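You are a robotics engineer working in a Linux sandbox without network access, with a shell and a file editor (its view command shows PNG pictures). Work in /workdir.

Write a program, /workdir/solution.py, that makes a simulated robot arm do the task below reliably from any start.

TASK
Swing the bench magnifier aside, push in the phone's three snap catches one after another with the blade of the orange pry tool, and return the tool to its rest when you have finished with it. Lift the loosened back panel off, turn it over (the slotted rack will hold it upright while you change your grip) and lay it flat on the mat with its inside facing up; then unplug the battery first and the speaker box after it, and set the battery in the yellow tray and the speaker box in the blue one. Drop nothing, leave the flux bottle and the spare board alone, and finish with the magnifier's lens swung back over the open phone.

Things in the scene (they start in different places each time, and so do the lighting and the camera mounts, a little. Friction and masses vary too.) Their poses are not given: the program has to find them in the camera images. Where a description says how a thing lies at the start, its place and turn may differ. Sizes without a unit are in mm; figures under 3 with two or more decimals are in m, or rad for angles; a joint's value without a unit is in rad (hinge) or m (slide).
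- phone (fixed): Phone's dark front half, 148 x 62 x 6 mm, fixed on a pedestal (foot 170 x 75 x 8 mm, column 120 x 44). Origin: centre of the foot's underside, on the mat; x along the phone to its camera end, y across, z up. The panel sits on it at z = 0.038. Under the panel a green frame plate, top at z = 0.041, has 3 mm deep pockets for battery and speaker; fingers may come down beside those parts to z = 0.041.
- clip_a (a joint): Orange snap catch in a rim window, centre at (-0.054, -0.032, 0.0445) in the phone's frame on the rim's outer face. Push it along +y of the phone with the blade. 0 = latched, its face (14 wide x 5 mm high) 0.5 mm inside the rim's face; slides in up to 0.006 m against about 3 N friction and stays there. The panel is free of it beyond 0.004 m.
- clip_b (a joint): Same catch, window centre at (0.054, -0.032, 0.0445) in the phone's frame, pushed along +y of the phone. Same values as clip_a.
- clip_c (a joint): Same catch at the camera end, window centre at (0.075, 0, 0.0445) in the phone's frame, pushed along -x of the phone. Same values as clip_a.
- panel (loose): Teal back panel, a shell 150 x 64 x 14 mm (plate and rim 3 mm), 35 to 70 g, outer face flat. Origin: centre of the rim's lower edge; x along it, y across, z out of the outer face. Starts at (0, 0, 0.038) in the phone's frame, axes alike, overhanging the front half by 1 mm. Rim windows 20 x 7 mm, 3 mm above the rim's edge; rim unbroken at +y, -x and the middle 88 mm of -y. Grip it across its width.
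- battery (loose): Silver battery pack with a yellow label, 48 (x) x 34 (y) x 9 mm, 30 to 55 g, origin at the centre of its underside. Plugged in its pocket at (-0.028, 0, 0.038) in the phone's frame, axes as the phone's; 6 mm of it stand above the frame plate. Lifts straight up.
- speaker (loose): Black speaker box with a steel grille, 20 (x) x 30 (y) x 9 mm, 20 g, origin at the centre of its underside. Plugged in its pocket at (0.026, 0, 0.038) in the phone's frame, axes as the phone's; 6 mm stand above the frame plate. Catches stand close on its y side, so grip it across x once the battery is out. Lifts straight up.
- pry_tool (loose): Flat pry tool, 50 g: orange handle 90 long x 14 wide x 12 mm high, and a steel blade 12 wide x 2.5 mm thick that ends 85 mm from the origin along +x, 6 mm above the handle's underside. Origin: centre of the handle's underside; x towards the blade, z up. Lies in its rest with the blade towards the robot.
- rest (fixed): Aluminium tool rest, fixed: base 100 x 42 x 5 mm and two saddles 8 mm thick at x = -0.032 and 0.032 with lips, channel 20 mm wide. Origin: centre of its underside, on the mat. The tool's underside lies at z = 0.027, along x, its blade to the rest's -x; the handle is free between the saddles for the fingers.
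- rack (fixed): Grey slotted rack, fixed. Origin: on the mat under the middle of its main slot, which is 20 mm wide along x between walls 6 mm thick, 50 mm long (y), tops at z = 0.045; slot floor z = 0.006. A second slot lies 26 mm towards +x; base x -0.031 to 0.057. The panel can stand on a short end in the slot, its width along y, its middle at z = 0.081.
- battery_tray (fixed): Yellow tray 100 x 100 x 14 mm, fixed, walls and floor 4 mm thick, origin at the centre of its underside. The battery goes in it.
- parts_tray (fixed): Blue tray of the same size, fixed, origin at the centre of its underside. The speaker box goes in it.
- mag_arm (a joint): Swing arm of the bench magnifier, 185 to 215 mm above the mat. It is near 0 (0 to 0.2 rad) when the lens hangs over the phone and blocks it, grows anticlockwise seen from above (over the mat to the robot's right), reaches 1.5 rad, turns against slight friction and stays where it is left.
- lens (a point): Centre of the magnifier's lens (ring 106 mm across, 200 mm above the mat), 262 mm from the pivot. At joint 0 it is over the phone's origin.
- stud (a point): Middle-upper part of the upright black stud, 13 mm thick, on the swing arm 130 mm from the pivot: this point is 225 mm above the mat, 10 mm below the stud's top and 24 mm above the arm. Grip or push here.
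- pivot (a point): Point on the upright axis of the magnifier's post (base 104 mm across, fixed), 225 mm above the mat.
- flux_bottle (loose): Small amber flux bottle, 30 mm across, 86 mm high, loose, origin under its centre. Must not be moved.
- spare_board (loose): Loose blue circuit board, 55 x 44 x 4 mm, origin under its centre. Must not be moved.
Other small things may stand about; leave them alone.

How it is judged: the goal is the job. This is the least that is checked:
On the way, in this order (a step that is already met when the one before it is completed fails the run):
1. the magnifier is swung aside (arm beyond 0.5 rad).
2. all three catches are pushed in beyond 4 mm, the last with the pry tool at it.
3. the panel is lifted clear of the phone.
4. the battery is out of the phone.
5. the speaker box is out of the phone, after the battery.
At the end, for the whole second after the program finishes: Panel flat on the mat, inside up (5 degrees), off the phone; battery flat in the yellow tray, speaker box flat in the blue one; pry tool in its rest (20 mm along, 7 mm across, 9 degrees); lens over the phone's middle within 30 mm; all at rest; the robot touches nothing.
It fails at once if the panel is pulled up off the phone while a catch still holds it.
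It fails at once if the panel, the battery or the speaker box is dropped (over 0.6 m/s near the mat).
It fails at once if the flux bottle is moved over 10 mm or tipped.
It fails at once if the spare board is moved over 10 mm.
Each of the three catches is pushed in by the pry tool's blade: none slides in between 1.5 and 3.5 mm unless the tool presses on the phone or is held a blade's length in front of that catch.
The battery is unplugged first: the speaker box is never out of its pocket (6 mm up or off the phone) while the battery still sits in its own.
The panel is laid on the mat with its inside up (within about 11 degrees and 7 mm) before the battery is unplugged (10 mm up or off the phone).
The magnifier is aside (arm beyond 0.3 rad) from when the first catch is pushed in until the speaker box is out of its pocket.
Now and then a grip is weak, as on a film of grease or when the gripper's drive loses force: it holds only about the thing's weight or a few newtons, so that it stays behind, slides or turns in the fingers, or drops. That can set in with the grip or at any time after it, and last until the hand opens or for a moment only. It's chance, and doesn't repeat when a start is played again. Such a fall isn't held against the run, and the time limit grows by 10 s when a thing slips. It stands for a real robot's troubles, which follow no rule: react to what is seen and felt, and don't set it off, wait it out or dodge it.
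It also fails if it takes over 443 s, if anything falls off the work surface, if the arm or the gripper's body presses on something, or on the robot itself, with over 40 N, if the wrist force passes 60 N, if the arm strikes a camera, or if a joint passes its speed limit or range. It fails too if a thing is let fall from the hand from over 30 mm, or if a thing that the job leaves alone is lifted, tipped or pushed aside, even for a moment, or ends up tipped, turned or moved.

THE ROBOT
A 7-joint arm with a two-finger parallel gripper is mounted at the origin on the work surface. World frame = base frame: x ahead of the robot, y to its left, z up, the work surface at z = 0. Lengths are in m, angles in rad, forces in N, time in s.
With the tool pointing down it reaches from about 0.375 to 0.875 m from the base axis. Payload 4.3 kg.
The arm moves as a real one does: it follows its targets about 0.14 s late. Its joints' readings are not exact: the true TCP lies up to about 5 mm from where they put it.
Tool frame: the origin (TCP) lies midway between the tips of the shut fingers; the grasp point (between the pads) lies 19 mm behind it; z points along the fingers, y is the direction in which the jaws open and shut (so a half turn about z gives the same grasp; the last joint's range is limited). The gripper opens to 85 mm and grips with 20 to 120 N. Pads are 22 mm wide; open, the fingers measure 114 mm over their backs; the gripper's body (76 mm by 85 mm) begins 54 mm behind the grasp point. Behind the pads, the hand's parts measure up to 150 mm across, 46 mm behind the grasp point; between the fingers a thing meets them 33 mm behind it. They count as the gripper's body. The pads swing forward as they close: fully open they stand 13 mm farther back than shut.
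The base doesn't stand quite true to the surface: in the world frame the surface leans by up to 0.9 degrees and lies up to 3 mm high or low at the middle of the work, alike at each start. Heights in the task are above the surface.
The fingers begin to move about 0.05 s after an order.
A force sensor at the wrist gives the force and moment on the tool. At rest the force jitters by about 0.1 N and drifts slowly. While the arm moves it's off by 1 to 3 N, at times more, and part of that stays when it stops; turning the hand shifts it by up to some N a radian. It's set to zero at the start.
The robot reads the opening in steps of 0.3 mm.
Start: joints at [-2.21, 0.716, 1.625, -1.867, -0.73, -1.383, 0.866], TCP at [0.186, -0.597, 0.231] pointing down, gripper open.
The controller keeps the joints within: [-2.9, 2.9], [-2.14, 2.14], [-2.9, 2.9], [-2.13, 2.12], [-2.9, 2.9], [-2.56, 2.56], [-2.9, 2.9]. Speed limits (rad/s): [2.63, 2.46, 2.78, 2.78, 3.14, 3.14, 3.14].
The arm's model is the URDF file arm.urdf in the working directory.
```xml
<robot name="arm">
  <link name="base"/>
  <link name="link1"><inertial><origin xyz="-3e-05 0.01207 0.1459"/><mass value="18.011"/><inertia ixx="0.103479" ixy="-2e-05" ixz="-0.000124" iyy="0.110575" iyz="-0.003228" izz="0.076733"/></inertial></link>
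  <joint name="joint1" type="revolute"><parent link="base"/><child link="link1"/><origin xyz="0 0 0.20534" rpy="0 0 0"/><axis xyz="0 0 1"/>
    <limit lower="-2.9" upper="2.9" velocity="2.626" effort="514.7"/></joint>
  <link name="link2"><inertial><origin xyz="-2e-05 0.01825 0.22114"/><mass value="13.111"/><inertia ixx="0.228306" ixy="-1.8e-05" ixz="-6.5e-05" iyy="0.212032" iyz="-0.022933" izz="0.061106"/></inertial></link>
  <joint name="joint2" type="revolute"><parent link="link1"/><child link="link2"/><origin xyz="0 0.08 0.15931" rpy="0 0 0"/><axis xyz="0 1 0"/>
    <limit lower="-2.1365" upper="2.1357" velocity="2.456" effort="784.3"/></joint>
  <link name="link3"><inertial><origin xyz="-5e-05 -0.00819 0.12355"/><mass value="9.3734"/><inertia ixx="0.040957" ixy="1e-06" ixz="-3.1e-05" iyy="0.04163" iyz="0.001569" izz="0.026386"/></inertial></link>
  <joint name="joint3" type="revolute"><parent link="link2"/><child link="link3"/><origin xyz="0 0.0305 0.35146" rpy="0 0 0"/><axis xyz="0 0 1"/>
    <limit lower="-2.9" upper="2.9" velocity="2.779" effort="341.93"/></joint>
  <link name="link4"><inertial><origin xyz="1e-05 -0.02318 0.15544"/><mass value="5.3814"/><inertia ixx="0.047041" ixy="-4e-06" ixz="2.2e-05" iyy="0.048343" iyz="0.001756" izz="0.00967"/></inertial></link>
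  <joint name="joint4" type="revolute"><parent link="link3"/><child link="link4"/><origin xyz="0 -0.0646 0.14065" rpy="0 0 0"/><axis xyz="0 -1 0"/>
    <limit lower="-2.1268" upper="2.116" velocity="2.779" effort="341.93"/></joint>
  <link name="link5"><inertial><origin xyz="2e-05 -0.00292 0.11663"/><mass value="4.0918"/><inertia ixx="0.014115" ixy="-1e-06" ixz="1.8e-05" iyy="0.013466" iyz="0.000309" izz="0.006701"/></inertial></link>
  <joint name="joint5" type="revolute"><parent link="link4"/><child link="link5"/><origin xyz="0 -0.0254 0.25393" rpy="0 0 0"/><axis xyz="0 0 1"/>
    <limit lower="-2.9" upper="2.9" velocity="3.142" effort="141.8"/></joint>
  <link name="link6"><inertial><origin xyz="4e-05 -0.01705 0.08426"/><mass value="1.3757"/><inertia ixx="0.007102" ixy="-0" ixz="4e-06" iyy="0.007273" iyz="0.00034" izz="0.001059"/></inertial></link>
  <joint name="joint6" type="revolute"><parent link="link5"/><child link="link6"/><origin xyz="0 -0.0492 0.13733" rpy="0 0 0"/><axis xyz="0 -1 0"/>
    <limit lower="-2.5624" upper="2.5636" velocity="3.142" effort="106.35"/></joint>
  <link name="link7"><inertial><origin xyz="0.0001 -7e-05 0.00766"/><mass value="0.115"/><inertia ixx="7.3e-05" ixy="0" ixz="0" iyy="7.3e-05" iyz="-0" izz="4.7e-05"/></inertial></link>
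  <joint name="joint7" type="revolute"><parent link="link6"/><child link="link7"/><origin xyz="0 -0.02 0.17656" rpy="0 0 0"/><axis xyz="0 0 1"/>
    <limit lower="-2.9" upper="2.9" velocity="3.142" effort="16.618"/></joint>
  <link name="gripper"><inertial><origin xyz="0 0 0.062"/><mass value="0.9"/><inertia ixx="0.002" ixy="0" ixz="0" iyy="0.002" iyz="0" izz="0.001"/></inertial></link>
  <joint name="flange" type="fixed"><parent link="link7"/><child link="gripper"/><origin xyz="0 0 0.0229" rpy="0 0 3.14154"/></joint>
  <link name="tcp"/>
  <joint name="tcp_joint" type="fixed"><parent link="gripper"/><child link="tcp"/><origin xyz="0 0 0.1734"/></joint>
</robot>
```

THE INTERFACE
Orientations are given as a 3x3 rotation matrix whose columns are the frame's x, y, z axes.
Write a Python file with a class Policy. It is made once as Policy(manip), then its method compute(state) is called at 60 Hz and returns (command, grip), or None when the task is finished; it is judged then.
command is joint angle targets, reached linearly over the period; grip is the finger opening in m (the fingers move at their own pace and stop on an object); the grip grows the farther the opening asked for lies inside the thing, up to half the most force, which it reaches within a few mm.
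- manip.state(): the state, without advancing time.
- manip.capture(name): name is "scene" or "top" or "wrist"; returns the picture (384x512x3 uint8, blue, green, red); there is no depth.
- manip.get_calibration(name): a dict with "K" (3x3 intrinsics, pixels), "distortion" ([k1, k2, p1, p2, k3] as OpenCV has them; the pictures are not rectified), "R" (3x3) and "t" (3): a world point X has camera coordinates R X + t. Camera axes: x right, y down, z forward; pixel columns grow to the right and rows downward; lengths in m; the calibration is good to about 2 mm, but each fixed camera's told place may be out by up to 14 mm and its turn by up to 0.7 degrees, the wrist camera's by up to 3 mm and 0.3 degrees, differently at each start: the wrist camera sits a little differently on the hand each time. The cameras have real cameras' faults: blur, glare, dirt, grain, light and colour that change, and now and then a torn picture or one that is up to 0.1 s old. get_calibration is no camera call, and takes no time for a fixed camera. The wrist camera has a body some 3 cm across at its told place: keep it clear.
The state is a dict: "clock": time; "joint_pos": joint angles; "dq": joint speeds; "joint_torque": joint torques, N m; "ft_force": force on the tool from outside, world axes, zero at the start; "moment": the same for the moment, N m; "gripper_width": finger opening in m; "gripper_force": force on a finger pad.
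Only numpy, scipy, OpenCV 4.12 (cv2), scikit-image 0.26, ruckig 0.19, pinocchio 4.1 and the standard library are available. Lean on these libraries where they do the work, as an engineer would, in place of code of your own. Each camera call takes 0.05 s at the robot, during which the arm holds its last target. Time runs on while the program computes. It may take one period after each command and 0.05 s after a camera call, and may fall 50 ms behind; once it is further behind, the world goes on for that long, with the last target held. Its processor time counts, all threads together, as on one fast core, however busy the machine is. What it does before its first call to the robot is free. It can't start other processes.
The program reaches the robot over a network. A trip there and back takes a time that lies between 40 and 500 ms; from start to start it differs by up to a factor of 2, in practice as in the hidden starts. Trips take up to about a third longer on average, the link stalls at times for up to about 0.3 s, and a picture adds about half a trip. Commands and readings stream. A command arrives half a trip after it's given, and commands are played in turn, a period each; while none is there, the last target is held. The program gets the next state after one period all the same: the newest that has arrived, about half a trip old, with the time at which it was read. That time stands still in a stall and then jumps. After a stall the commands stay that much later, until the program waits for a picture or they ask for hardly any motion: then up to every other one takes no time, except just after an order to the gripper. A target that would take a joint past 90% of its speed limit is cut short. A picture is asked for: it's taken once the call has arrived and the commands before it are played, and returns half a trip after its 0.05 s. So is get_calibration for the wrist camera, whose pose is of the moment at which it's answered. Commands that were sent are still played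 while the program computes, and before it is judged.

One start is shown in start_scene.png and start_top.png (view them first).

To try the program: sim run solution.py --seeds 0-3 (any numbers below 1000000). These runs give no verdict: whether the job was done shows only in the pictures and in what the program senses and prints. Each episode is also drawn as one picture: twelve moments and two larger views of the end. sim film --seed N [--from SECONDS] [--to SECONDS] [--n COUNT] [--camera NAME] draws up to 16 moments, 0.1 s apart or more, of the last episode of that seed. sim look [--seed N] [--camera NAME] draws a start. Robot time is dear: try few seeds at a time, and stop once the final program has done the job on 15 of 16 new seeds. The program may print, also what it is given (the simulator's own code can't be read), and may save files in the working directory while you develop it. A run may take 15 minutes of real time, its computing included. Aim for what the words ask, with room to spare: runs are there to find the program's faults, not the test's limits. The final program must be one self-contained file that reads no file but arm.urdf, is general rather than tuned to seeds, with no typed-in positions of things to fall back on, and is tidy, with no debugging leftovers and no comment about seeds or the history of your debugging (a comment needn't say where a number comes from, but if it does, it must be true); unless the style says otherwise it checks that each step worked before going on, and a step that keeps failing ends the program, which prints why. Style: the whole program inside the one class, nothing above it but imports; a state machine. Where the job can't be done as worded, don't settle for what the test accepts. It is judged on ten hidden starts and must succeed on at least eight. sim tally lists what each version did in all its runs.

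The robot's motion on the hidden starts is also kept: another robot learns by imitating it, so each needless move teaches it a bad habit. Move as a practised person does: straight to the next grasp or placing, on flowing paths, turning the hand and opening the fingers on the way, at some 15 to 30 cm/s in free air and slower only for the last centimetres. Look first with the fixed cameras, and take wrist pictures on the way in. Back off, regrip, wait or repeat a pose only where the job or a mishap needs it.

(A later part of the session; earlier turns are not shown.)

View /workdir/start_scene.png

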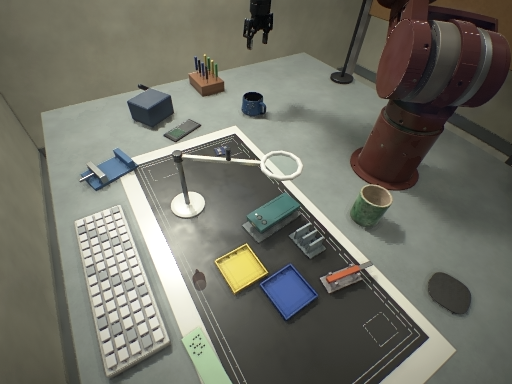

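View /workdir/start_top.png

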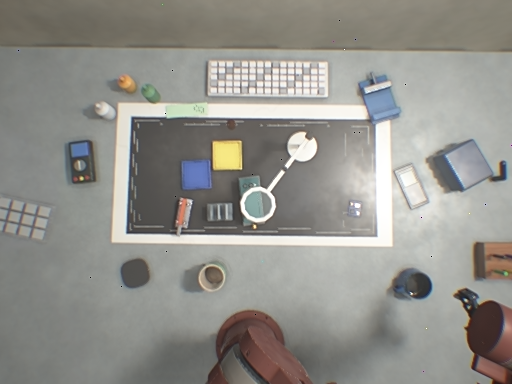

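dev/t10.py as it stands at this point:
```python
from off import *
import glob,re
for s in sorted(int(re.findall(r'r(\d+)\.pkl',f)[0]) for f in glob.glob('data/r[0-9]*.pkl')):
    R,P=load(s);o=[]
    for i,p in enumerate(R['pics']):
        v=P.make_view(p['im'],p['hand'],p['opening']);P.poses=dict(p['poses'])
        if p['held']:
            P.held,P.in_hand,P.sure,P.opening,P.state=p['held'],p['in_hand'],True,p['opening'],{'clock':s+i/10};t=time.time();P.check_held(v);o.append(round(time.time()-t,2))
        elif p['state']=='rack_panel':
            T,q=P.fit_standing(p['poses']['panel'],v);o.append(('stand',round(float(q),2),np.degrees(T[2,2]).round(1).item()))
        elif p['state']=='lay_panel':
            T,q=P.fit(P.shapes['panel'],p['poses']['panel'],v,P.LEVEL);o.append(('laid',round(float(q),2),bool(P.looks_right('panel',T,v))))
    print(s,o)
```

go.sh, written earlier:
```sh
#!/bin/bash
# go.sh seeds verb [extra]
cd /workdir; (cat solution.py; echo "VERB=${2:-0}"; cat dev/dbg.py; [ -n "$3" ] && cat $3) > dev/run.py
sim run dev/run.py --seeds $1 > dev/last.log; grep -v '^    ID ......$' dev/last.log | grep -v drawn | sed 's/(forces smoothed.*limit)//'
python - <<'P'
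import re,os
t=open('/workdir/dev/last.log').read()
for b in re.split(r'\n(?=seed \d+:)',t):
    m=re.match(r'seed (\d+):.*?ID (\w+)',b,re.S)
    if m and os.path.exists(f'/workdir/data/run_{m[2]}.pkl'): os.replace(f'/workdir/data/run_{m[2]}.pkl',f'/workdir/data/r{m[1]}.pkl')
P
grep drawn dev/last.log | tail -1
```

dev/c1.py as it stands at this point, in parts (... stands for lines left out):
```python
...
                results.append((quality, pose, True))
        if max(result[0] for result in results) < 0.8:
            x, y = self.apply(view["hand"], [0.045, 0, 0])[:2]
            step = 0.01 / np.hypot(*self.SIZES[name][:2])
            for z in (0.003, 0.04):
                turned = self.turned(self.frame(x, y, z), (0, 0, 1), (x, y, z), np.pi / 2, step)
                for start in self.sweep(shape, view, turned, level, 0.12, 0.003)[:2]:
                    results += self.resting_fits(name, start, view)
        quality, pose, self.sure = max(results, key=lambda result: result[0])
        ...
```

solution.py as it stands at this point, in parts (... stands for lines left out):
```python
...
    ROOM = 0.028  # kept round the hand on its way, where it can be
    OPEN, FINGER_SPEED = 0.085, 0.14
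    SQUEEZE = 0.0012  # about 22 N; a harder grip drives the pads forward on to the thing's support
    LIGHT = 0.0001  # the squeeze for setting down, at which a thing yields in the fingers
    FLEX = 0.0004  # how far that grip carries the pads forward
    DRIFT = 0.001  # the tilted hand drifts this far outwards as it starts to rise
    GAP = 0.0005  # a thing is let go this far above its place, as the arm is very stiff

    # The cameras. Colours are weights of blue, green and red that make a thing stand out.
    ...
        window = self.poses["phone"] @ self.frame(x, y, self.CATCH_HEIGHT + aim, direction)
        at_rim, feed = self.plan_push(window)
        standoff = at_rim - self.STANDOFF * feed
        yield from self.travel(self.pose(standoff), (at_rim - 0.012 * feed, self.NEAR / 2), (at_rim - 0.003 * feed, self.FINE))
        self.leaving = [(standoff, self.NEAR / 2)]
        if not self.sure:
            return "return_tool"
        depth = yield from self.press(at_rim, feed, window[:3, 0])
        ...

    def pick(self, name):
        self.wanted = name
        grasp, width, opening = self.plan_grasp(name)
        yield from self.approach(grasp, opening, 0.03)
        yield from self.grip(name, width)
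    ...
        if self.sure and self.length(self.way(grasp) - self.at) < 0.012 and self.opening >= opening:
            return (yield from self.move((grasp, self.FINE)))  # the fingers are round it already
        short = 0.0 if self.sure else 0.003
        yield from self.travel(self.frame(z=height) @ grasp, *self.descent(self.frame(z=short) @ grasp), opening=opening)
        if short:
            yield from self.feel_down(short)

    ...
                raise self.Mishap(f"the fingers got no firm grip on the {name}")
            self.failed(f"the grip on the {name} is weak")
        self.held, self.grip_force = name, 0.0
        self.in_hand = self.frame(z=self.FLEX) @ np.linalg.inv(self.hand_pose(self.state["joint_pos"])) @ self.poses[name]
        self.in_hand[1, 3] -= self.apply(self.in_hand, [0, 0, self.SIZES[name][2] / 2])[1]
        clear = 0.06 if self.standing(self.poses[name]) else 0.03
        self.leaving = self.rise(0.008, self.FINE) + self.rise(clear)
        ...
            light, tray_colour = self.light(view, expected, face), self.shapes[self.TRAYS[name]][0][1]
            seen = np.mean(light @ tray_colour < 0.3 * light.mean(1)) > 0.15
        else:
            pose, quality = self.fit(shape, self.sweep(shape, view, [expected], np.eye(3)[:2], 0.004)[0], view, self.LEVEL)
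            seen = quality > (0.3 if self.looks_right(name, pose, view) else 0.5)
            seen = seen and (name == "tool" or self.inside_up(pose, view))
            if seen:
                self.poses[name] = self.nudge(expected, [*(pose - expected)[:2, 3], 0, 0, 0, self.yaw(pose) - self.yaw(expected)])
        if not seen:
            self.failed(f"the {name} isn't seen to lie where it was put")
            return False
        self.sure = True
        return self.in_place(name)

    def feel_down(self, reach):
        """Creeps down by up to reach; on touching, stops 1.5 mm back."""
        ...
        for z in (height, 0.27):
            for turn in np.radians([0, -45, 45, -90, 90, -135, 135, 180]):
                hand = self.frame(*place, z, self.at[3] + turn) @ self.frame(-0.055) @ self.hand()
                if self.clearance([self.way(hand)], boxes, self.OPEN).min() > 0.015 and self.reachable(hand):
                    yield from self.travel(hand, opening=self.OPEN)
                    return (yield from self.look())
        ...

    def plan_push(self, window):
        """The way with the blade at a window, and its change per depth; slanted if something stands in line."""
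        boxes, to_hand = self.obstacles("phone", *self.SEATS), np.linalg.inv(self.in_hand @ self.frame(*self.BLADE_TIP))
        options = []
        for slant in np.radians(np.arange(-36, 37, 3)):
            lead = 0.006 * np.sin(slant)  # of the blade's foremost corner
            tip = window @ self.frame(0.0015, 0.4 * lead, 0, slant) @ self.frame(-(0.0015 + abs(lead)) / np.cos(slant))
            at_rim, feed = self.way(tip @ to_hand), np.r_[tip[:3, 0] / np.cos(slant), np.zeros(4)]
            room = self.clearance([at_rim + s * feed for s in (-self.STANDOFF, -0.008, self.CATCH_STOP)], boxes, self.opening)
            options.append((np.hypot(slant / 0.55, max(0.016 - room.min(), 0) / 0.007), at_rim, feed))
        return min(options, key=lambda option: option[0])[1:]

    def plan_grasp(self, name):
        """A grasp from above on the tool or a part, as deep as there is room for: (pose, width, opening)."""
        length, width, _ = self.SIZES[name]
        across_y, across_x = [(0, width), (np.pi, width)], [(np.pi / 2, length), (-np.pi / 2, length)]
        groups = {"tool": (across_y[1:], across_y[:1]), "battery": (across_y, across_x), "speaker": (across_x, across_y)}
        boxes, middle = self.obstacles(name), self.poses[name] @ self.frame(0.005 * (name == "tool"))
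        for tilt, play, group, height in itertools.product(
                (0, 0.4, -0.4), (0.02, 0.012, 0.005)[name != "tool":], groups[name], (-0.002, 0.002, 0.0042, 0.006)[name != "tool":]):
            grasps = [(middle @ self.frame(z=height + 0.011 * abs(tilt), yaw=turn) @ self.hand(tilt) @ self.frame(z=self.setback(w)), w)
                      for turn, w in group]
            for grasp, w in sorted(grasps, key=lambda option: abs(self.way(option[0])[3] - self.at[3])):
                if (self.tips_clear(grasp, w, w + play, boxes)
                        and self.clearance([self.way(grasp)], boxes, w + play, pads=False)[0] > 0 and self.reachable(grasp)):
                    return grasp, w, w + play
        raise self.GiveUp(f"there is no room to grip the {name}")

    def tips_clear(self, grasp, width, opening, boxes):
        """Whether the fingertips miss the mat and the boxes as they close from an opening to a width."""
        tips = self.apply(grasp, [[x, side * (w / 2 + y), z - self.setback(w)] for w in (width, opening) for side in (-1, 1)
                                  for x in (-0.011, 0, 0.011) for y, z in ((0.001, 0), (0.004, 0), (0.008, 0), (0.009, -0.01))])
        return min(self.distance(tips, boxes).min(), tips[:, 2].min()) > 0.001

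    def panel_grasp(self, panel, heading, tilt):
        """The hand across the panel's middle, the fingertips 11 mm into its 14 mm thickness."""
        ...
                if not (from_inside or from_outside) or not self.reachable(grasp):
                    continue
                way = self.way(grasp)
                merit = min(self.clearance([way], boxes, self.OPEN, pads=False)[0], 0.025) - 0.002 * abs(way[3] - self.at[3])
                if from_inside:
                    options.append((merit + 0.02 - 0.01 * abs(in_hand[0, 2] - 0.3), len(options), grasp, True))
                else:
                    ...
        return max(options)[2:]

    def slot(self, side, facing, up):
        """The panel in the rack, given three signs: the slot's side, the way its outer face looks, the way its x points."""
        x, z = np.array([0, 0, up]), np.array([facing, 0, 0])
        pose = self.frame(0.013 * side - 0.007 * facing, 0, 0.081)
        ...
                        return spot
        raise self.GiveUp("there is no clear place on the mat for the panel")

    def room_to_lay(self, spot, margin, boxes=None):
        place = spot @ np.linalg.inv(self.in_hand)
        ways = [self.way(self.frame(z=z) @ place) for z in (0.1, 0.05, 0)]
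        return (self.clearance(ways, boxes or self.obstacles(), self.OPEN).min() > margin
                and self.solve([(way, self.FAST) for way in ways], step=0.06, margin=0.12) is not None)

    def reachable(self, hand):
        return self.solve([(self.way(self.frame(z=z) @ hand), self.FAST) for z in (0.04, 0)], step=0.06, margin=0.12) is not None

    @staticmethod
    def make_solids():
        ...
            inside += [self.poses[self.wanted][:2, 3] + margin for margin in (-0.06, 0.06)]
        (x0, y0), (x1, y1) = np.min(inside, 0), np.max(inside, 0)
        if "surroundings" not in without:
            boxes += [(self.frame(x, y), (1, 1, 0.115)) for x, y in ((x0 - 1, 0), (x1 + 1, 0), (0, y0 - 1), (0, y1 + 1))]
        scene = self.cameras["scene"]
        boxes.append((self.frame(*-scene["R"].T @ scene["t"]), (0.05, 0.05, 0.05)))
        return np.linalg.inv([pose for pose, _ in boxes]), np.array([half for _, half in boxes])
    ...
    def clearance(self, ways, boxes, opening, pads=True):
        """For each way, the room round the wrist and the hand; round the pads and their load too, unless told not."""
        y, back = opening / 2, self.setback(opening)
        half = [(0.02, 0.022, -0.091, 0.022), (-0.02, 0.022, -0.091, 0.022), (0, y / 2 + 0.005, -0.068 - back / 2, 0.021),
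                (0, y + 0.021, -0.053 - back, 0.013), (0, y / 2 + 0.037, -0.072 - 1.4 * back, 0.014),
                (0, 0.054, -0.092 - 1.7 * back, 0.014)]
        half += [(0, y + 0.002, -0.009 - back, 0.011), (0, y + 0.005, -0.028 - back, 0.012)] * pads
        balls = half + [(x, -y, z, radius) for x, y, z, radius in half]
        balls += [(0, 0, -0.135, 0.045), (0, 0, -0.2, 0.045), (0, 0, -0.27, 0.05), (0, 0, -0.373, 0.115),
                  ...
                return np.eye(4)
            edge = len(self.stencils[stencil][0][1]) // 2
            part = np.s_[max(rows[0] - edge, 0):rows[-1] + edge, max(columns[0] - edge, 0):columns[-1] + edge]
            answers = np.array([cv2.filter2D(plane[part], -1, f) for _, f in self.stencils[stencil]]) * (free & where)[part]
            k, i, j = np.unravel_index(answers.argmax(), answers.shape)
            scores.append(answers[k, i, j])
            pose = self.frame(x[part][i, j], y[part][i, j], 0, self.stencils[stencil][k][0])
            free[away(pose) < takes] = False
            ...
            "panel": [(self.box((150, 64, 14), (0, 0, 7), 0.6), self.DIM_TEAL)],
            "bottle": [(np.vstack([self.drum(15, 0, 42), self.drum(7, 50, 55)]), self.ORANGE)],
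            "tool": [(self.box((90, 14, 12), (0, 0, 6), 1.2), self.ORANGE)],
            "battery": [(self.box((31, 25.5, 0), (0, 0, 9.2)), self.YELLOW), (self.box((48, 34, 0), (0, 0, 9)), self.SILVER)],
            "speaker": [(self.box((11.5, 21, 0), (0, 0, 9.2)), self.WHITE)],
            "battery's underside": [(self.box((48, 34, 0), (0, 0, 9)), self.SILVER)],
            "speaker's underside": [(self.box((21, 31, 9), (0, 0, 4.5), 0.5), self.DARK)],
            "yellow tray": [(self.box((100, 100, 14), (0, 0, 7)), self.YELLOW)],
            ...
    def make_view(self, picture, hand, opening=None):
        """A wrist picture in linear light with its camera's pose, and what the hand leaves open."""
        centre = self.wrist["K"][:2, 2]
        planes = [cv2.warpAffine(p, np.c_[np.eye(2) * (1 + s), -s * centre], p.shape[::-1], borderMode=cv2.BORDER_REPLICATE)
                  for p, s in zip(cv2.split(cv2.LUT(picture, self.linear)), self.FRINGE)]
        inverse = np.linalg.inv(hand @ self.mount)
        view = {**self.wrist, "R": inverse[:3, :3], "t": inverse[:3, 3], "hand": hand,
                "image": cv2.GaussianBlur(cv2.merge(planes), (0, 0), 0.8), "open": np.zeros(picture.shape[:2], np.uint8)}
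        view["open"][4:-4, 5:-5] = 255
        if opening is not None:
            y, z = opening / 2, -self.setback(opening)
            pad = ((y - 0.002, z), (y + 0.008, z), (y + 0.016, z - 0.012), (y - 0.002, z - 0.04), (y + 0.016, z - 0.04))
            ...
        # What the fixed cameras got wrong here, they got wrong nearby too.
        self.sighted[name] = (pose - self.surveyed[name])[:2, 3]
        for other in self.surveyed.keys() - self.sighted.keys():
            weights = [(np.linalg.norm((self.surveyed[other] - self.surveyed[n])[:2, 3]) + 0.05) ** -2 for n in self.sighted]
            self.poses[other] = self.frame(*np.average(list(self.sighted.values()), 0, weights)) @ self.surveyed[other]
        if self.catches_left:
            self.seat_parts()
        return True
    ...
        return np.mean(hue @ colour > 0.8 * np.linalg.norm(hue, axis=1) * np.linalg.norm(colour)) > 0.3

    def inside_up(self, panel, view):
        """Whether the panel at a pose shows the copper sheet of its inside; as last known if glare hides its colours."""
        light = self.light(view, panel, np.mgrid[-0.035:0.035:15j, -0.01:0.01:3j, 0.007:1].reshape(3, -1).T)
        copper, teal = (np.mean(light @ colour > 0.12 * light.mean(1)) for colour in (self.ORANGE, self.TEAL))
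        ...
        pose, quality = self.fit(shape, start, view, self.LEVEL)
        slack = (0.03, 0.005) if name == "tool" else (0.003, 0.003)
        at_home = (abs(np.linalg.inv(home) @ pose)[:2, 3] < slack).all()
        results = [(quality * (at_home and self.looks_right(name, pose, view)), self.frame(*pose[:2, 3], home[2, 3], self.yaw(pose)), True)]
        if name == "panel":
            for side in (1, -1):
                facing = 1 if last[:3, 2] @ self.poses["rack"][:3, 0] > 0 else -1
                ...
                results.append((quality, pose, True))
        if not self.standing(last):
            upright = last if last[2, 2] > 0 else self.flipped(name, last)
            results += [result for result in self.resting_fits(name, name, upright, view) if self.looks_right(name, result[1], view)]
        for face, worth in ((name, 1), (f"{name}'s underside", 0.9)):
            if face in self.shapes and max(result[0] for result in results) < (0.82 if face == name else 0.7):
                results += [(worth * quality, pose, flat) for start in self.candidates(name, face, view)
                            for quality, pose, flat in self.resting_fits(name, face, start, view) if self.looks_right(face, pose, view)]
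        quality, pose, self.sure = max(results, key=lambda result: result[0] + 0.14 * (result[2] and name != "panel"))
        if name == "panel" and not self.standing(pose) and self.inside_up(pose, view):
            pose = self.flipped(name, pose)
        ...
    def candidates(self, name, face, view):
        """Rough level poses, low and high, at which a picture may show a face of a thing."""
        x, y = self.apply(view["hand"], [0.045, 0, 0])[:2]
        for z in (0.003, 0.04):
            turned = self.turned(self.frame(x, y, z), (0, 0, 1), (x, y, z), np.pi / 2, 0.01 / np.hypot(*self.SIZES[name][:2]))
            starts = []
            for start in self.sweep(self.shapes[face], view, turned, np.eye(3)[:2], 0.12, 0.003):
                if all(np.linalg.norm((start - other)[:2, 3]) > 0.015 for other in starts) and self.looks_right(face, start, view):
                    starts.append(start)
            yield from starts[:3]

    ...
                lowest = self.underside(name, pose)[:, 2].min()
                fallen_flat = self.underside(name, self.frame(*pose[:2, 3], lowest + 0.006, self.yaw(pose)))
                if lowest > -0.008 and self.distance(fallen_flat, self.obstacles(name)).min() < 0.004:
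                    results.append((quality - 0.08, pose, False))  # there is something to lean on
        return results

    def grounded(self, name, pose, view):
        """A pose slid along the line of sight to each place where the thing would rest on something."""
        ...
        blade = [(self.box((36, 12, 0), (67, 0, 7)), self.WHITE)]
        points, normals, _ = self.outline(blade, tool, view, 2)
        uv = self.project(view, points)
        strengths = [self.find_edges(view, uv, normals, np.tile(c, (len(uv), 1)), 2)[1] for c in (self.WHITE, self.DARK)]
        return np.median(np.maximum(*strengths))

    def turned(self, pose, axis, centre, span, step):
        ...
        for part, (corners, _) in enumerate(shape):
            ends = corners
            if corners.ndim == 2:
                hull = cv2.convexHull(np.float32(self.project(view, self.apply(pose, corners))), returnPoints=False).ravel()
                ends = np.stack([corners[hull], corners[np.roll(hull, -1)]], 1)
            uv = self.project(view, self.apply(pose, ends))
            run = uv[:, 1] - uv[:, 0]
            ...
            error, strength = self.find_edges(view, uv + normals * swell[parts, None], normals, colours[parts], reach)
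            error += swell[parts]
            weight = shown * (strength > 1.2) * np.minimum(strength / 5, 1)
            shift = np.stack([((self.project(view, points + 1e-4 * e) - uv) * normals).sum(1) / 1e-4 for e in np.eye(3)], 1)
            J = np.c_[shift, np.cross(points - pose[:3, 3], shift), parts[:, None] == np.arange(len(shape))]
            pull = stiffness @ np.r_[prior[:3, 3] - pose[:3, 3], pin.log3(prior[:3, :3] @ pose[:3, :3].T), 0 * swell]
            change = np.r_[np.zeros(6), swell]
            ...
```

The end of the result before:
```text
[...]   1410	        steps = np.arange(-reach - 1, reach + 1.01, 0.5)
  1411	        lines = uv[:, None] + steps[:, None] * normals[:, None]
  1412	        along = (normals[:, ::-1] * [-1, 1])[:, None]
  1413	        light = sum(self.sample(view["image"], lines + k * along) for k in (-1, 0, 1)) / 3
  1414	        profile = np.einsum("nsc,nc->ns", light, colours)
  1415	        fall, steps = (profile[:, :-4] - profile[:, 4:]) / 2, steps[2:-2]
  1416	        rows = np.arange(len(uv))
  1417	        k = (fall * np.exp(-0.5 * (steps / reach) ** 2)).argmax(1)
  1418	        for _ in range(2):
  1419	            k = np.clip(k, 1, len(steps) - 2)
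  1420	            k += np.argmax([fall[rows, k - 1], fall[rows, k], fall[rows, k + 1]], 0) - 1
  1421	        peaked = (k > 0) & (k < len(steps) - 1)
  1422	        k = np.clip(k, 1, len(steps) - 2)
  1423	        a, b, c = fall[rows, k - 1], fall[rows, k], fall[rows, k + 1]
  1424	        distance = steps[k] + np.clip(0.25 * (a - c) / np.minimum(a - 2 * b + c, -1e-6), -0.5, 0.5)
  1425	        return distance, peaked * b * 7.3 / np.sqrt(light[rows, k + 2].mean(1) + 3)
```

```bash
cd /workdir && cat -n solution.py | sed -n 1168,1220p; awk 'length>120{print FILENAME":"NR": "length}' solution.py; cat dev/ed.py dev/patch.py dev/go.sh
```

```text
  1168	
  1169	    def seat_parts(self):
  1170	        for name, x in self.SEATS.items():
  1171	            self.poses[name] = self.poses["phone"] @ self.frame(x, 0, 0.038)
  1172	
  1173	    def check_held(self, view):
  1174	        """Sees whether the held tool or panel has slid or turned between the pads, and notes how; False if it can't tell."""
  1175	        name, hand = self.held, view["hand"]
  1176	        shape, expected = self.shapes[name], hand @ self.in_hand
  1177	        if name == "tool":
  1178	            view = {**view, "open": np.full_like(view["open"], 255)}  # the handle shows between the fingers
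  1179	        _, as_gripped = self.fit(shape, expected, view, self.GRIPPED, own=True)
  1180	        pose, _ = self.fit(shape, expected, view, self.SLIPPED, own=True)
  1181	        pose, quality = self.fit(shape, pose, view, self.SLIPPED, prior=expected, own=True)
  1182	        if quality < (0.6 if self.sure else 0.8):
  1183	            pads = self.apply(hand, [0, 0, -0.005 - self.setback(self.opening)])
  1184	            starts = self.sweep(shape, view, self.turned(expected, hand[:3, 1], pads, 0.9, 0.05), expected[:3, ::2].T[:2], 0.036, 0.003)
  1185	            other, merit = max((self.fit(shape, start, view, 2 * self.SLIPPED, own=True, reaches=self.FAR_REACHES[2:])
  1186	                                for start in starts[:16]), key=lambda result: result[1])
  1187	            if merit > max(quality + 0.15, 0.65):
  1188	                pose, quality = other, merit
  1189	        moved = np.linalg.norm(self.apply(pose - expected, [[x, 0, 0.006] for x in (-0.08, 0.08)]), axis=1).max()
  1190	        noise = (0.0065 if name == "tool" else 0.0025) * (1 if self.sure else 0.6)
  1191	        if quality > max(as_gripped + 0.03, 0.5) and moved > noise:
  1192	            self.in_hand, self.sure = np.linalg.inv(hand) @ pose, False
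  1193	            print(f"{self.state['clock']:.1f} s: the {name} has shifted {1000 * moved:.0f} mm in the fingers")
  1194	        elif quality < (0.4 if self.sure else 0.5):
  1195	            self.sure = False
  1196	            return False
  1197	        return True
  1198	
  1199	    def fit_standing(self, panel, view):
  1200	        """Measures the panel where it stands in the rack, as a lean about its foot: (pose, quality)."""
  1201	        view = {**view, "open": view["open"].copy()}
  1202	        walls = self.apply(self.poses["rack"], self.box((60, 70, 50), (0, 0, 25)))
  1203	        cv2.fillConvexPoly(view["open"], cv2.convexHull(np.int32(self.project(view, walls))), 0)
  1204	        to_foot = self.frame(-0.075 * np.sign(panel[2, 0]), 0, 0.007)
  1205	        shape = [(self.apply(np.linalg.inv(to_foot), corners), colour) for corners, colour in self.shapes["panel"]]
  1206	        foot = panel @ to_foot
  1207	        starts = self.sweep(shape, view, self.turned(foot, foot[:3, 1], foot[:3, 3], 0.2, 0.01), foot[:3, 1:2].T, 0.012)
  1208	        pose, quality = self.fit(shape, starts[0], view, (0.0006, 0.004, 0.001, 0.03, 0.1, 0.01), own=True)
  1209	        return pose @ np.linalg.inv(to_foot), quality
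  1210	
  1211	    def looks_right(self, face, pose, view):
  1212	        """Whether the picture has a face's colour where a fit puts it."""
  1213	        corners, colour = self.shapes[face][0]
  1214	        centre = corners.mean(0)
  1215	        rays = np.vstack([corners - centre, (corners - centre) * [1, 0, 1], (corners - centre) * [0, 1, 1]])
  1216	        inner, rim = (self.light(view, pose, np.vstack([centre + scale * rays for scale in scales]))
  1217	                      for scales in ((0.2, 0.4, 0.6, 0.8), (1.35,)))
  1218	        hue = inner - inner.mean(1, keepdims=True)
  1219	        if colour in (self.WHITE, self.SILVER, self.DARK):
  1220	            grey = abs(hue).mean() < 0.2 * inner.mean()
solution.py:200: 127
solution.py:403: 121
solution.py:424: 122
solution.py:467: 123
solution.py:471: 130
solution.py:553: 126
solution.py:561: 121
solution.py:564: 134
solution.py:565: 136
solution.py:569: 125
solution.py:575: 124
solution.py:576: 128
solution.py:607: 125
solution.py:617: 124
solution.py:671: 129
solution.py:706: 121
solution.py:724: 122
solution.py:1068: 124
solution.py:1113: 126
solution.py:1125: 124
solution.py:1129: 121
solution.py:1163: 125
solution.py:1174: 125
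solution.py:1184: 136
solution.py:1231: 121
solution.py:1244: 140
solution.py:1252: 133
solution.py:1256: 136
solution.py:1270: 126
solution.py:1273: 131
solution.py:1316: 121
solution.py:1340: 124
solution.py:1397: 124
import re
def edit(fn='/workdir/solution.py'):
    class E:
        def __init__(s): s.t=open(fn).read()
        def rep(s,a,b):
            assert s.t.count(a)==1,(s.t.count(a),a); s.t=s.t.replace(a,b)
        def method(s,name,new):
            m=re.search(r'(    @staticmethod\n)?    def %s\(.*?\n(?=\n    (def |@|# ---)|\Z)'%name,s.t,re.S); assert m,name
            new=new.strip('\n')
            s.t=s.t[:m.start()]+(new+'\n' if new else '')+s.t[m.end()+(0 if new else 1):]
        def save(s): open(fn,'w').write(s.t)
    return E()
t=open('/workdir/solution.py').read()
a='        return pose, on_edge.sum()';assert a in t
t=t.replace(a,'        self.last = dict(uv=uv + normals * (J @ change)[:, None], good=on_edge, shown=shown, swell=swell)\n'+a)
a='        return min(scores) > 2';assert a in t
t=t.replace(a,'        self.answers = scores\n'+a)
open('/workdir/dev/sol_dbg.py','w').write(t)
#!/bin/bash
# go.sh seeds verb [extra]
cd /workdir; python dev/patch.py; (cat dev/sol_dbg.py; echo "VERB=${2:-0}"; cat dev/dbg.py; [ -n "$3" ] && cat $3) > dev/run.py
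sim run dev/run.py --seeds $1 > dev/last.log; grep -v '^    ID ......$' dev/last.log | grep -v drawn | sed 's/(forces smoothed.*limit)//'
python - <<'P'
import re,os
t=open('/workdir/dev/last.log').read()
for b in re.split(r'\n(?=seed \d+:)',t):
    m=re.match(r'seed (\d+):.*?ID (\w+)',b,re.S)
    if m and os.path.exists(f'/workdir/data/run_{m[2]}.pkl'): os.replace(f'/workdir/data/run_{m[2]}.pkl',f'/workdir/data/r{m[1]}.pkl')
P
grep drawn dev/last.log | tail -1
```

```bash
cd /workdir && cp solution.py dev/before_tidy.py && cat > dev/tidy.py <<'EOF'
from ed import edit
e=edit()
e.rep('''    LIGHT = 0.0001  # the squeeze for setting down, at which a thing yields in the fingers
    FLEX = 0.0004  # how far that grip carries the pads forward
''','''    FLEX = 0.0004  # how far that grip carries the pads forward
    LIGHT = 0.0001  # the squeeze for setting down, at which a thing yields in the fingers
''')
e.rep('''        yield from self.travel(self.pose(standoff), (at_rim - 0.012 * feed, self.NEAR / 2), (at_rim - 0.003 * feed, self.FINE))
''','''        yield from self.travel(self.pose(standoff), (at_rim - 0.012 * feed, self.NEAR / 2),
                               (at_rim - 0.003 * feed, self.FINE))
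''')
e.rep('''        yield from self.travel(self.frame(z=height) @ grasp, *self.descent(self.frame(z=short) @ grasp), opening=opening)
''','''        legs = self.descent(self.frame(z=short) @ grasp)
        yield from self.travel(self.frame(z=height) @ grasp, *legs, opening=opening)
''')
e.rep('''        self.in_hand = self.frame(z=self.FLEX) @ np.linalg.inv(self.hand_pose(self.state["joint_pos"])) @ self.poses[name]
''','''        hand = self.hand_pose(self.state["joint_pos"])
        self.in_hand = self.frame(z=self.FLEX) @ np.linalg.inv(hand) @ self.poses[name]
''')
e.rep('''            pose, quality = self.fit(shape, self.sweep(shape, view, [expected], np.eye(3)[:2], 0.004)[0], view, self.LEVEL)
            seen = quality > (0.3''','''            start = self.sweep(shape, view, [expected], np.eye(3)[:2], 0.004)[0]
            pose, quality = self.fit(shape, start, view, self.LEVEL)
            seen = quality > (0.3''')
e.rep('''                self.poses[name] = self.nudge(expected, [*(pose - expected)[:2, 3], 0, 0, 0, self.yaw(pose) - self.yaw(expected)])
        if not seen:
            self.failed(f"the {name} isn't seen to lie where it was put")
            return False
        self.sure = True
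        return self.in_place(name)
''','''                turn = self.yaw(pose) - self.yaw(expected)
                self.poses[name] = self.nudge(expected, [*(pose - expected)[:2, 3], 0, 0, 0, turn])
        if seen:
            self.sure = True
        if seen and self.in_place(name):
            return True
        self.failed(f"the {name} isn't seen to lie as the job wants it")
        return False
''')
e.rep('''        boxes, to_hand = self.obstacles("phone", *self.SEATS), np.linalg.inv(self.in_hand @ self.frame(*self.BLADE_TIP))
        options = []
''','''        to_hand = np.linalg.inv(self.in_hand @ self.frame(*self.BLADE_TIP))
        boxes, options = self.obstacles("phone", *self.SEATS), []
''')
e.rep('''            room = self.clearance([at_rim + s * feed for s in (-self.STANDOFF, -0.008, self.CATCH_STOP)], boxes, self.opening)
            options.append((np.hypot(slant / 0.55, max(0.016 - room.min(), 0) / 0.007), at_rim, feed))
''','''            ways = [at_rim + depth * feed for depth in (-self.STANDOFF, -0.008, self.CATCH_STOP)]
            room = self.clearance(ways, boxes, self.opening).min()
            options.append((np.hypot(slant / 0.55, max(0.016 - room, 0) / 0.007), at_rim, feed))
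''')
e.method('plan_grasp','''
    def plan_grasp(self, name):
        """A grasp from above on the tool or a part, as deep as there is room for: (pose, width, opening)."""
        length, width, _ = self.SIZES[name]
        across_y, across_x = [(0, width), (np.pi, width)], [(np.pi / 2, length), (-np.pi / 2, length)]
        if name == "tool":
            groups, middle = (across_y[1:], across_y[:1]), self.poses[name] @ self.frame(0.005)
            plays, heights = (0.02, 0.012, 0.005), (-0.002, 0.002, 0.0042, 0.006)
        else:
            groups, middle = (across_y, across_x) if name == "battery" else (across_x, across_y), self.poses[name]
            plays, heights = (0.012, 0.005), (0.002, 0.0042, 0.006)
        boxes = self.obstacles(name)
        for tilt, play, group, height in itertools.product((0, 0.4, -0.4), plays, groups, heights):
            tips = middle @ self.frame(z=height + 0.011 * abs(tilt))
            grasps = [(tips @ self.hand(tilt, turn) @ self.frame(z=self.setback(w)), w) for turn, w in group]
            for grasp, w in sorted(grasps, key=lambda option: abs(self.way(option[0])[3] - self.at[3])):
                if (self.tips_clear(grasp, w, w + play, boxes)
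                        and self.clearance([self.way(grasp)], boxes, w + play, pads=False)[0] > 0
                        and self.reachable(grasp)):
                    return grasp, w, w + play
        raise self.GiveUp(f"there is no room to grip the {name}")
''')
e.rep('''        tips = self.apply(grasp, [[x, side * (w / 2 + y), z - self.setback(w)] for w in (width, opening) for side in (-1, 1)
                                  for x in (-0.011, 0, 0.011) for y, z in ((0.001, 0), (0.004, 0), (0.008, 0), (0.009, -0.01))])
''','''        profile = ((0.001, 0), (0.004, 0), (0.008, 0), (0.009, -0.01))
        tips = self.apply(grasp, [[x, side * (w / 2 + y), z - self.setback(w)] for w in (width, opening)
                                  for side in (-1, 1) for x in (-0.011, 0, 0.011) for y, z in profile])
''')
e.rep('''                merit = min(self.clearance([way], boxes, self.OPEN, pads=False)[0], 0.025) - 0.002 * abs(way[3] - self.at[3])
''','''                room = self.clearance([way], boxes, self.OPEN, pads=False)[0]
                merit = min(room, 0.025) - 0.002 * abs(way[3] - self.at[3])
''')
e.rep('''"""The panel in the rack, given three signs: the slot's side, the way its outer face looks, the way its x points."""''',
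 '''"""The panel in the rack, given three signs: which slot, where its outer face looks, where its x points."""''')
e.rep('''    def room_to_lay(self, spot, margin, boxes=None):''','''    def room_to_lay(self, spot, margin, boxes):''')
e.rep('boxes or self.obstacles(), self.OPEN','boxes, self.OPEN')
e.rep('''        return self.solve([(self.way(self.frame(z=z) @ hand), self.FAST) for z in (0.04, 0)], step=0.06, margin=0.12) is not None
''','''        legs = [(self.way(self.frame(z=z) @ hand), self.FAST) for z in (0.04, 0)]
        return self.solve(legs, step=0.06, margin=0.12) is not None
''')
e.rep('''            boxes += [(self.frame(x, y), (1, 1, 0.115)) for x, y in ((x0 - 1, 0), (x1 + 1, 0), (0, y0 - 1), (0, y1 + 1))]
''','''            sides = ((x0 - 1, 0), (x1 + 1, 0), (0, y0 - 1), (0, y1 + 1))
            boxes += [(self.frame(x, y), (1, 1, 0.115)) for x, y in sides]
''')
e.rep('''        half = [(0.02, 0.022, -0.091, 0.022), (-0.02, 0.022, -0.091, 0.022), (0, y / 2 + 0.005, -0.068 - back / 2, 0.021),
                (0, y + 0.021, -0.053 - back, 0.013), (0, y / 2 + 0.037, -0.072 - 1.4 * back, 0.014),
                (0, 0.054, -0.092 - 1.7 * back, 0.014)]
''','''        half = [(0.02, 0.022, -0.091, 0.022), (-0.02, 0.022, -0.091, 0.022),
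                (0, y / 2 + 0.005, -0.068 - back / 2, 0.021), (0, y + 0.021, -0.053 - back, 0.013),
                (0, y / 2 + 0.037, -0.072 - 1.4 * back, 0.014), (0, 0.054, -0.092 - 1.7 * back, 0.014)]
''')
e.rep('''            answers = np.array([cv2.filter2D(plane[part], -1, f) for _, f in self.stencils[stencil]]) * (free & where)[part]
''','''            answers = np.array([cv2.filter2D(plane[part], -1, f) for _, f in self.stencils[stencil]])
            answers *= (free & where)[part]
''')
e.rep('''            "battery": [(self.box((31, 25.5, 0), (0, 0, 9.2)), self.YELLOW), (self.box((48, 34, 0), (0, 0, 9)), self.SILVER)],
''','''            "battery": [(self.box((31, 25.5, 0), (0, 0, 9.2)), self.YELLOW),
                        (self.box((48, 34, 0), (0, 0, 9)), self.SILVER)],
''')
e.rep('''        planes = [cv2.warpAffine(p, np.c_[np.eye(2) * (1 + s), -s * centre], p.shape[::-1], borderMode=cv2.BORDER_REPLICATE)
''','''        planes = [cv2.warpAffine(p, np.c_[np.eye(2) * (1 + s), -s * centre], p.shape[::-1],
                                 borderMode=cv2.BORDER_REPLICATE)
''')
e.rep('''                "image": cv2.GaussianBlur(cv2.merge(planes), (0, 0), 0.8), "open": np.zeros(picture.shape[:2], np.uint8)}
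''','''                "image": cv2.GaussianBlur(cv2.merge(planes), (0, 0), 0.8),
                "open": np.zeros(picture.shape[:2], np.uint8)}
''')
e.rep('''            weights = [(np.linalg.norm((self.surveyed[other] - self.surveyed[n])[:2, 3]) + 0.05) ** -2 for n in self.sighted]
            self.poses[other] = self.frame(*np.average(list(self.sighted.values()), 0, weights)) @ self.surveyed[other]
''','''            apart = np.array([np.linalg.norm((self.surveyed[other] - self.surveyed[n])[:2, 3]) for n in self.sighted])
            error = np.average(list(self.sighted.values()), 0, (apart + 0.05) ** -2)
            self.poses[other] = self.frame(*error) @ self.surveyed[other]
''')
e.rep('''"""Sees whether the held tool or panel has slid or turned between the pads, and notes how; False if it can't tell."""''',
'''"""Notes how the held tool or panel has slid or turned between the pads; False if that can't be seen."""''')
e.rep('''            starts = self.sweep(shape, view, self.turned(expected, hand[:3, 1], pads, 0.9, 0.05), expected[:3, ::2].T[:2], 0.036, 0.003)
''','''            turned = self.turned(expected, hand[:3, 1], pads, 0.9, 0.05)
            starts = self.sweep(shape, view, turned, expected[:3, ::2].T[:2], 0.036, 0.003)
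''')
e.rep('''"""Whether the panel at a pose shows the copper sheet of its inside; as last known if glare hides its colours."""''',
'''"""Whether the panel at a pose shows the copper sheet of its inside; as last known if glare hides it."""''')
e.rep('''        results = [(quality * (at_home and self.looks_right(name, pose, view)), self.frame(*pose[:2, 3], home[2, 3], self.yaw(pose)), True)]
''','''        quality *= at_home and self.looks_right(name, pose, view)
        results = [(quality, self.frame(*pose[:2, 3], home[2, 3], self.yaw(pose)), True)]
''')
e.rep('''            results += [result for result in self.resting_fits(name, name, upright, view) if self.looks_right(name, result[1], view)]
''','''            results += self.resting_fits(name, name, upright, view)
''')
e.rep('''                            for quality, pose, flat in self.resting_fits(name, face, start, view) if self.looks_right(face, pose, view)]
''','''                            for quality, pose, flat in self.resting_fits(name, face, start, view)]
''')
e.rep('''                    results.append((quality - 0.08, pose, False))  # there is something to lean on
        return results
''','''                    results.append((quality - 0.08, pose, False))  # there is something to lean on
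        return [result for result in results if self.looks_right(face, result[1], view)]
''')
e.rep('''        for z in (0.003, 0.04):
            turned = self.turned(self.frame(x, y, z), (0, 0, 1), (x, y, z), np.pi / 2, 0.01 / np.hypot(*self.SIZES[name][:2]))
''','''        step = 0.01 / np.hypot(*self.SIZES[name][:2])
        for z in (0.003, 0.04):
            turned = self.turned(self.frame(x, y, z), (0, 0, 1), (x, y, z), np.pi / 2, step)
''')
e.rep('''                if all(np.linalg.norm((start - other)[:2, 3]) > 0.015 for other in starts) and self.looks_right(face, start, view):
''','''                new = all(np.linalg.norm((start - other)[:2, 3]) > 0.015 for other in starts)
                if new and self.looks_right(face, start, view):
''')
e.rep('''        strengths = [self.find_edges(view, uv, normals, np.tile(c, (len(uv), 1)), 2)[1] for c in (self.WHITE, self.DARK)]
''','''        strengths = [self.find_edges(view, uv, normals, np.tile(colour, (len(uv), 1)), 2)[1]
                     for colour in (self.WHITE, self.DARK)]
''')
e.rep('''                hull = cv2.convexHull(np.float32(self.project(view, self.apply(pose, corners))), returnPoints=False).ravel()
''','''                uv = np.float32(self.project(view, self.apply(pose, corners)))
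                hull = cv2.convexHull(uv, returnPoints=False).ravel()
''')
e.rep('''            shift = np.stack([((self.project(view, points + 1e-4 * e) - uv) * normals).sum(1) / 1e-4 for e in np.eye(3)], 1)
''','''            shift = np.stack([((self.project(view, points + 1e-4 * axis) - uv) * normals).sum(1) / 1e-4
                              for axis in np.eye(3)], 1)
''')
e.save()
EOF
cd dev && python tidy.py && cd .. && awk 'length>120{print NR": "length}' solution.py; python -m pyflakes solution.py 2>&1 | head; python - <<'EOF'
import re
t=open('/workdir/solution.py').read()
for n in set(re.findall(r'def (\w+)',t))|set(re.findall(r'\b[A-Z][A-Z_]{2,}\b',t))|set(re.findall(r'self\.(\w+)',t)):
    if len(re.findall(r'\b'+n+r'\b',t))<2: print('once',n)
EOF
cd dev; OMP_NUM_THREADS=1 python kin2.py 0 1 7 143 2>&1 | tail; python t10.py 2>&1 | tail -30
```

```text
once LOCAL_WORLD_ALIGNED
once DIST_C
once MORPH_ELLIPSE
once LUT
once ZYX
once TCP
once TM_CCORR
once __init__
once INTER_AREA
once compute
0 done 50 0.06 0 {'magnifier': (14, 'push_catch')}
1 done 53 0.05 0 {}
7 done 51 0.07 -30 {'magnifier': (15, 'push_catch'), 'bottle': (12, 'return_tool')}
143 done 50 0.13 0 {'magnifier': (15, 'push_catch')}
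30.4 s: the panel is held so that it can't go in the rack
30.1 s: the panel is held so that it can't go in the rack
29.9 s: the panel is held so that it can't go in the rack
30.3 s: the panel is held so that it can't go in the rack
0 [0.02, 0.31, ('stand', 0.94, -0.4), ('laid', 0.67, True)]
1 [0.02, 0.02, ('stand', 1.0, -0.5), ('laid', 0.94, True)]
2 [0.02, 0.02, ('stand', 0.99, -0.7), ('laid', 0.91, True)]
3 [0.02, 0.02, ('stand', 0.92, -0.8), ('laid', 0.85, True)]
4 [0.02, 0.02, ('stand', 0.98, -0.7), ('laid', 0.98, True)]
5 [0.02, 0.02, ('stand', 0.97, -0.6), ('laid', 0.89, True)]
6 [0.02, 0.02, ('stand', 0.91, -0.7), ('laid', 0.8, True)]
7 [0.02, 0.32, ('stand', 0.53, -0.7), ('laid', 0.31, True)]
8 [0.02]
9 [0.02, 0.02, 0.02, 0.02, 0.02, 0.02, 0.02, 0.02, 0.02, ('stand', 0.99, -1.2), ('laid', 0.85, True)]
10 [0.02, 0.02, ('stand', 0.96, -0.3)]
12 []
14.4 s: the panel has shifted 26 mm in the fingers
14.5 s: the panel has shifted 43 mm in the fingers
13 [0.02, 0.02, 0.02, 0.02, 0.31, 0.3, 0.31, ('stand', 0.47, 3.5)]
18 [0.02, 0.02, ('stand', 1.0, -0.6), ('laid', 0.78, True)]
101 [0.02, 0.02, ('stand', 0.96, -0.5), ('laid', 0.96, True)]
110.4 s: the tool has shifted 8 mm in the fingers
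110.5 s: the tool has shifted 9 mm in the fingers
110 [0.02, 0.02, 0.02, 0.02, ('stand', 0.81, -0.6), ('laid', 0.71, True)]
116 [0.02, 0.02, ('stand', 0.86, -0.7), ('laid', 0.54, False)]
118 [0.02, 0.03, ('stand', 0.97, -0.5), ('laid', 0.94, True)]
119 [0.02, 0.02, ('stand', 0.77, -0.5), ('laid', 0.91, True)]
124 [0.02, 0.02, ('stand', 0.68, -0.7), ('laid', 0.79, True)]
126 [0.02, 0.02, ('stand', 0.99, -0.4), ('laid', 0.8, True)]
129 [0.02, 0.02, ('stand', 0.99, -0.4), ('laid', 0.95, True)]
134 [0.02, 0.02, 0.02, ('stand', 0.92, -0.7), ('laid', 0.77, True)]
143 [0.02, 0.02, ('stand', 0.71, -0.4), ('laid', 0.57, True)]
```

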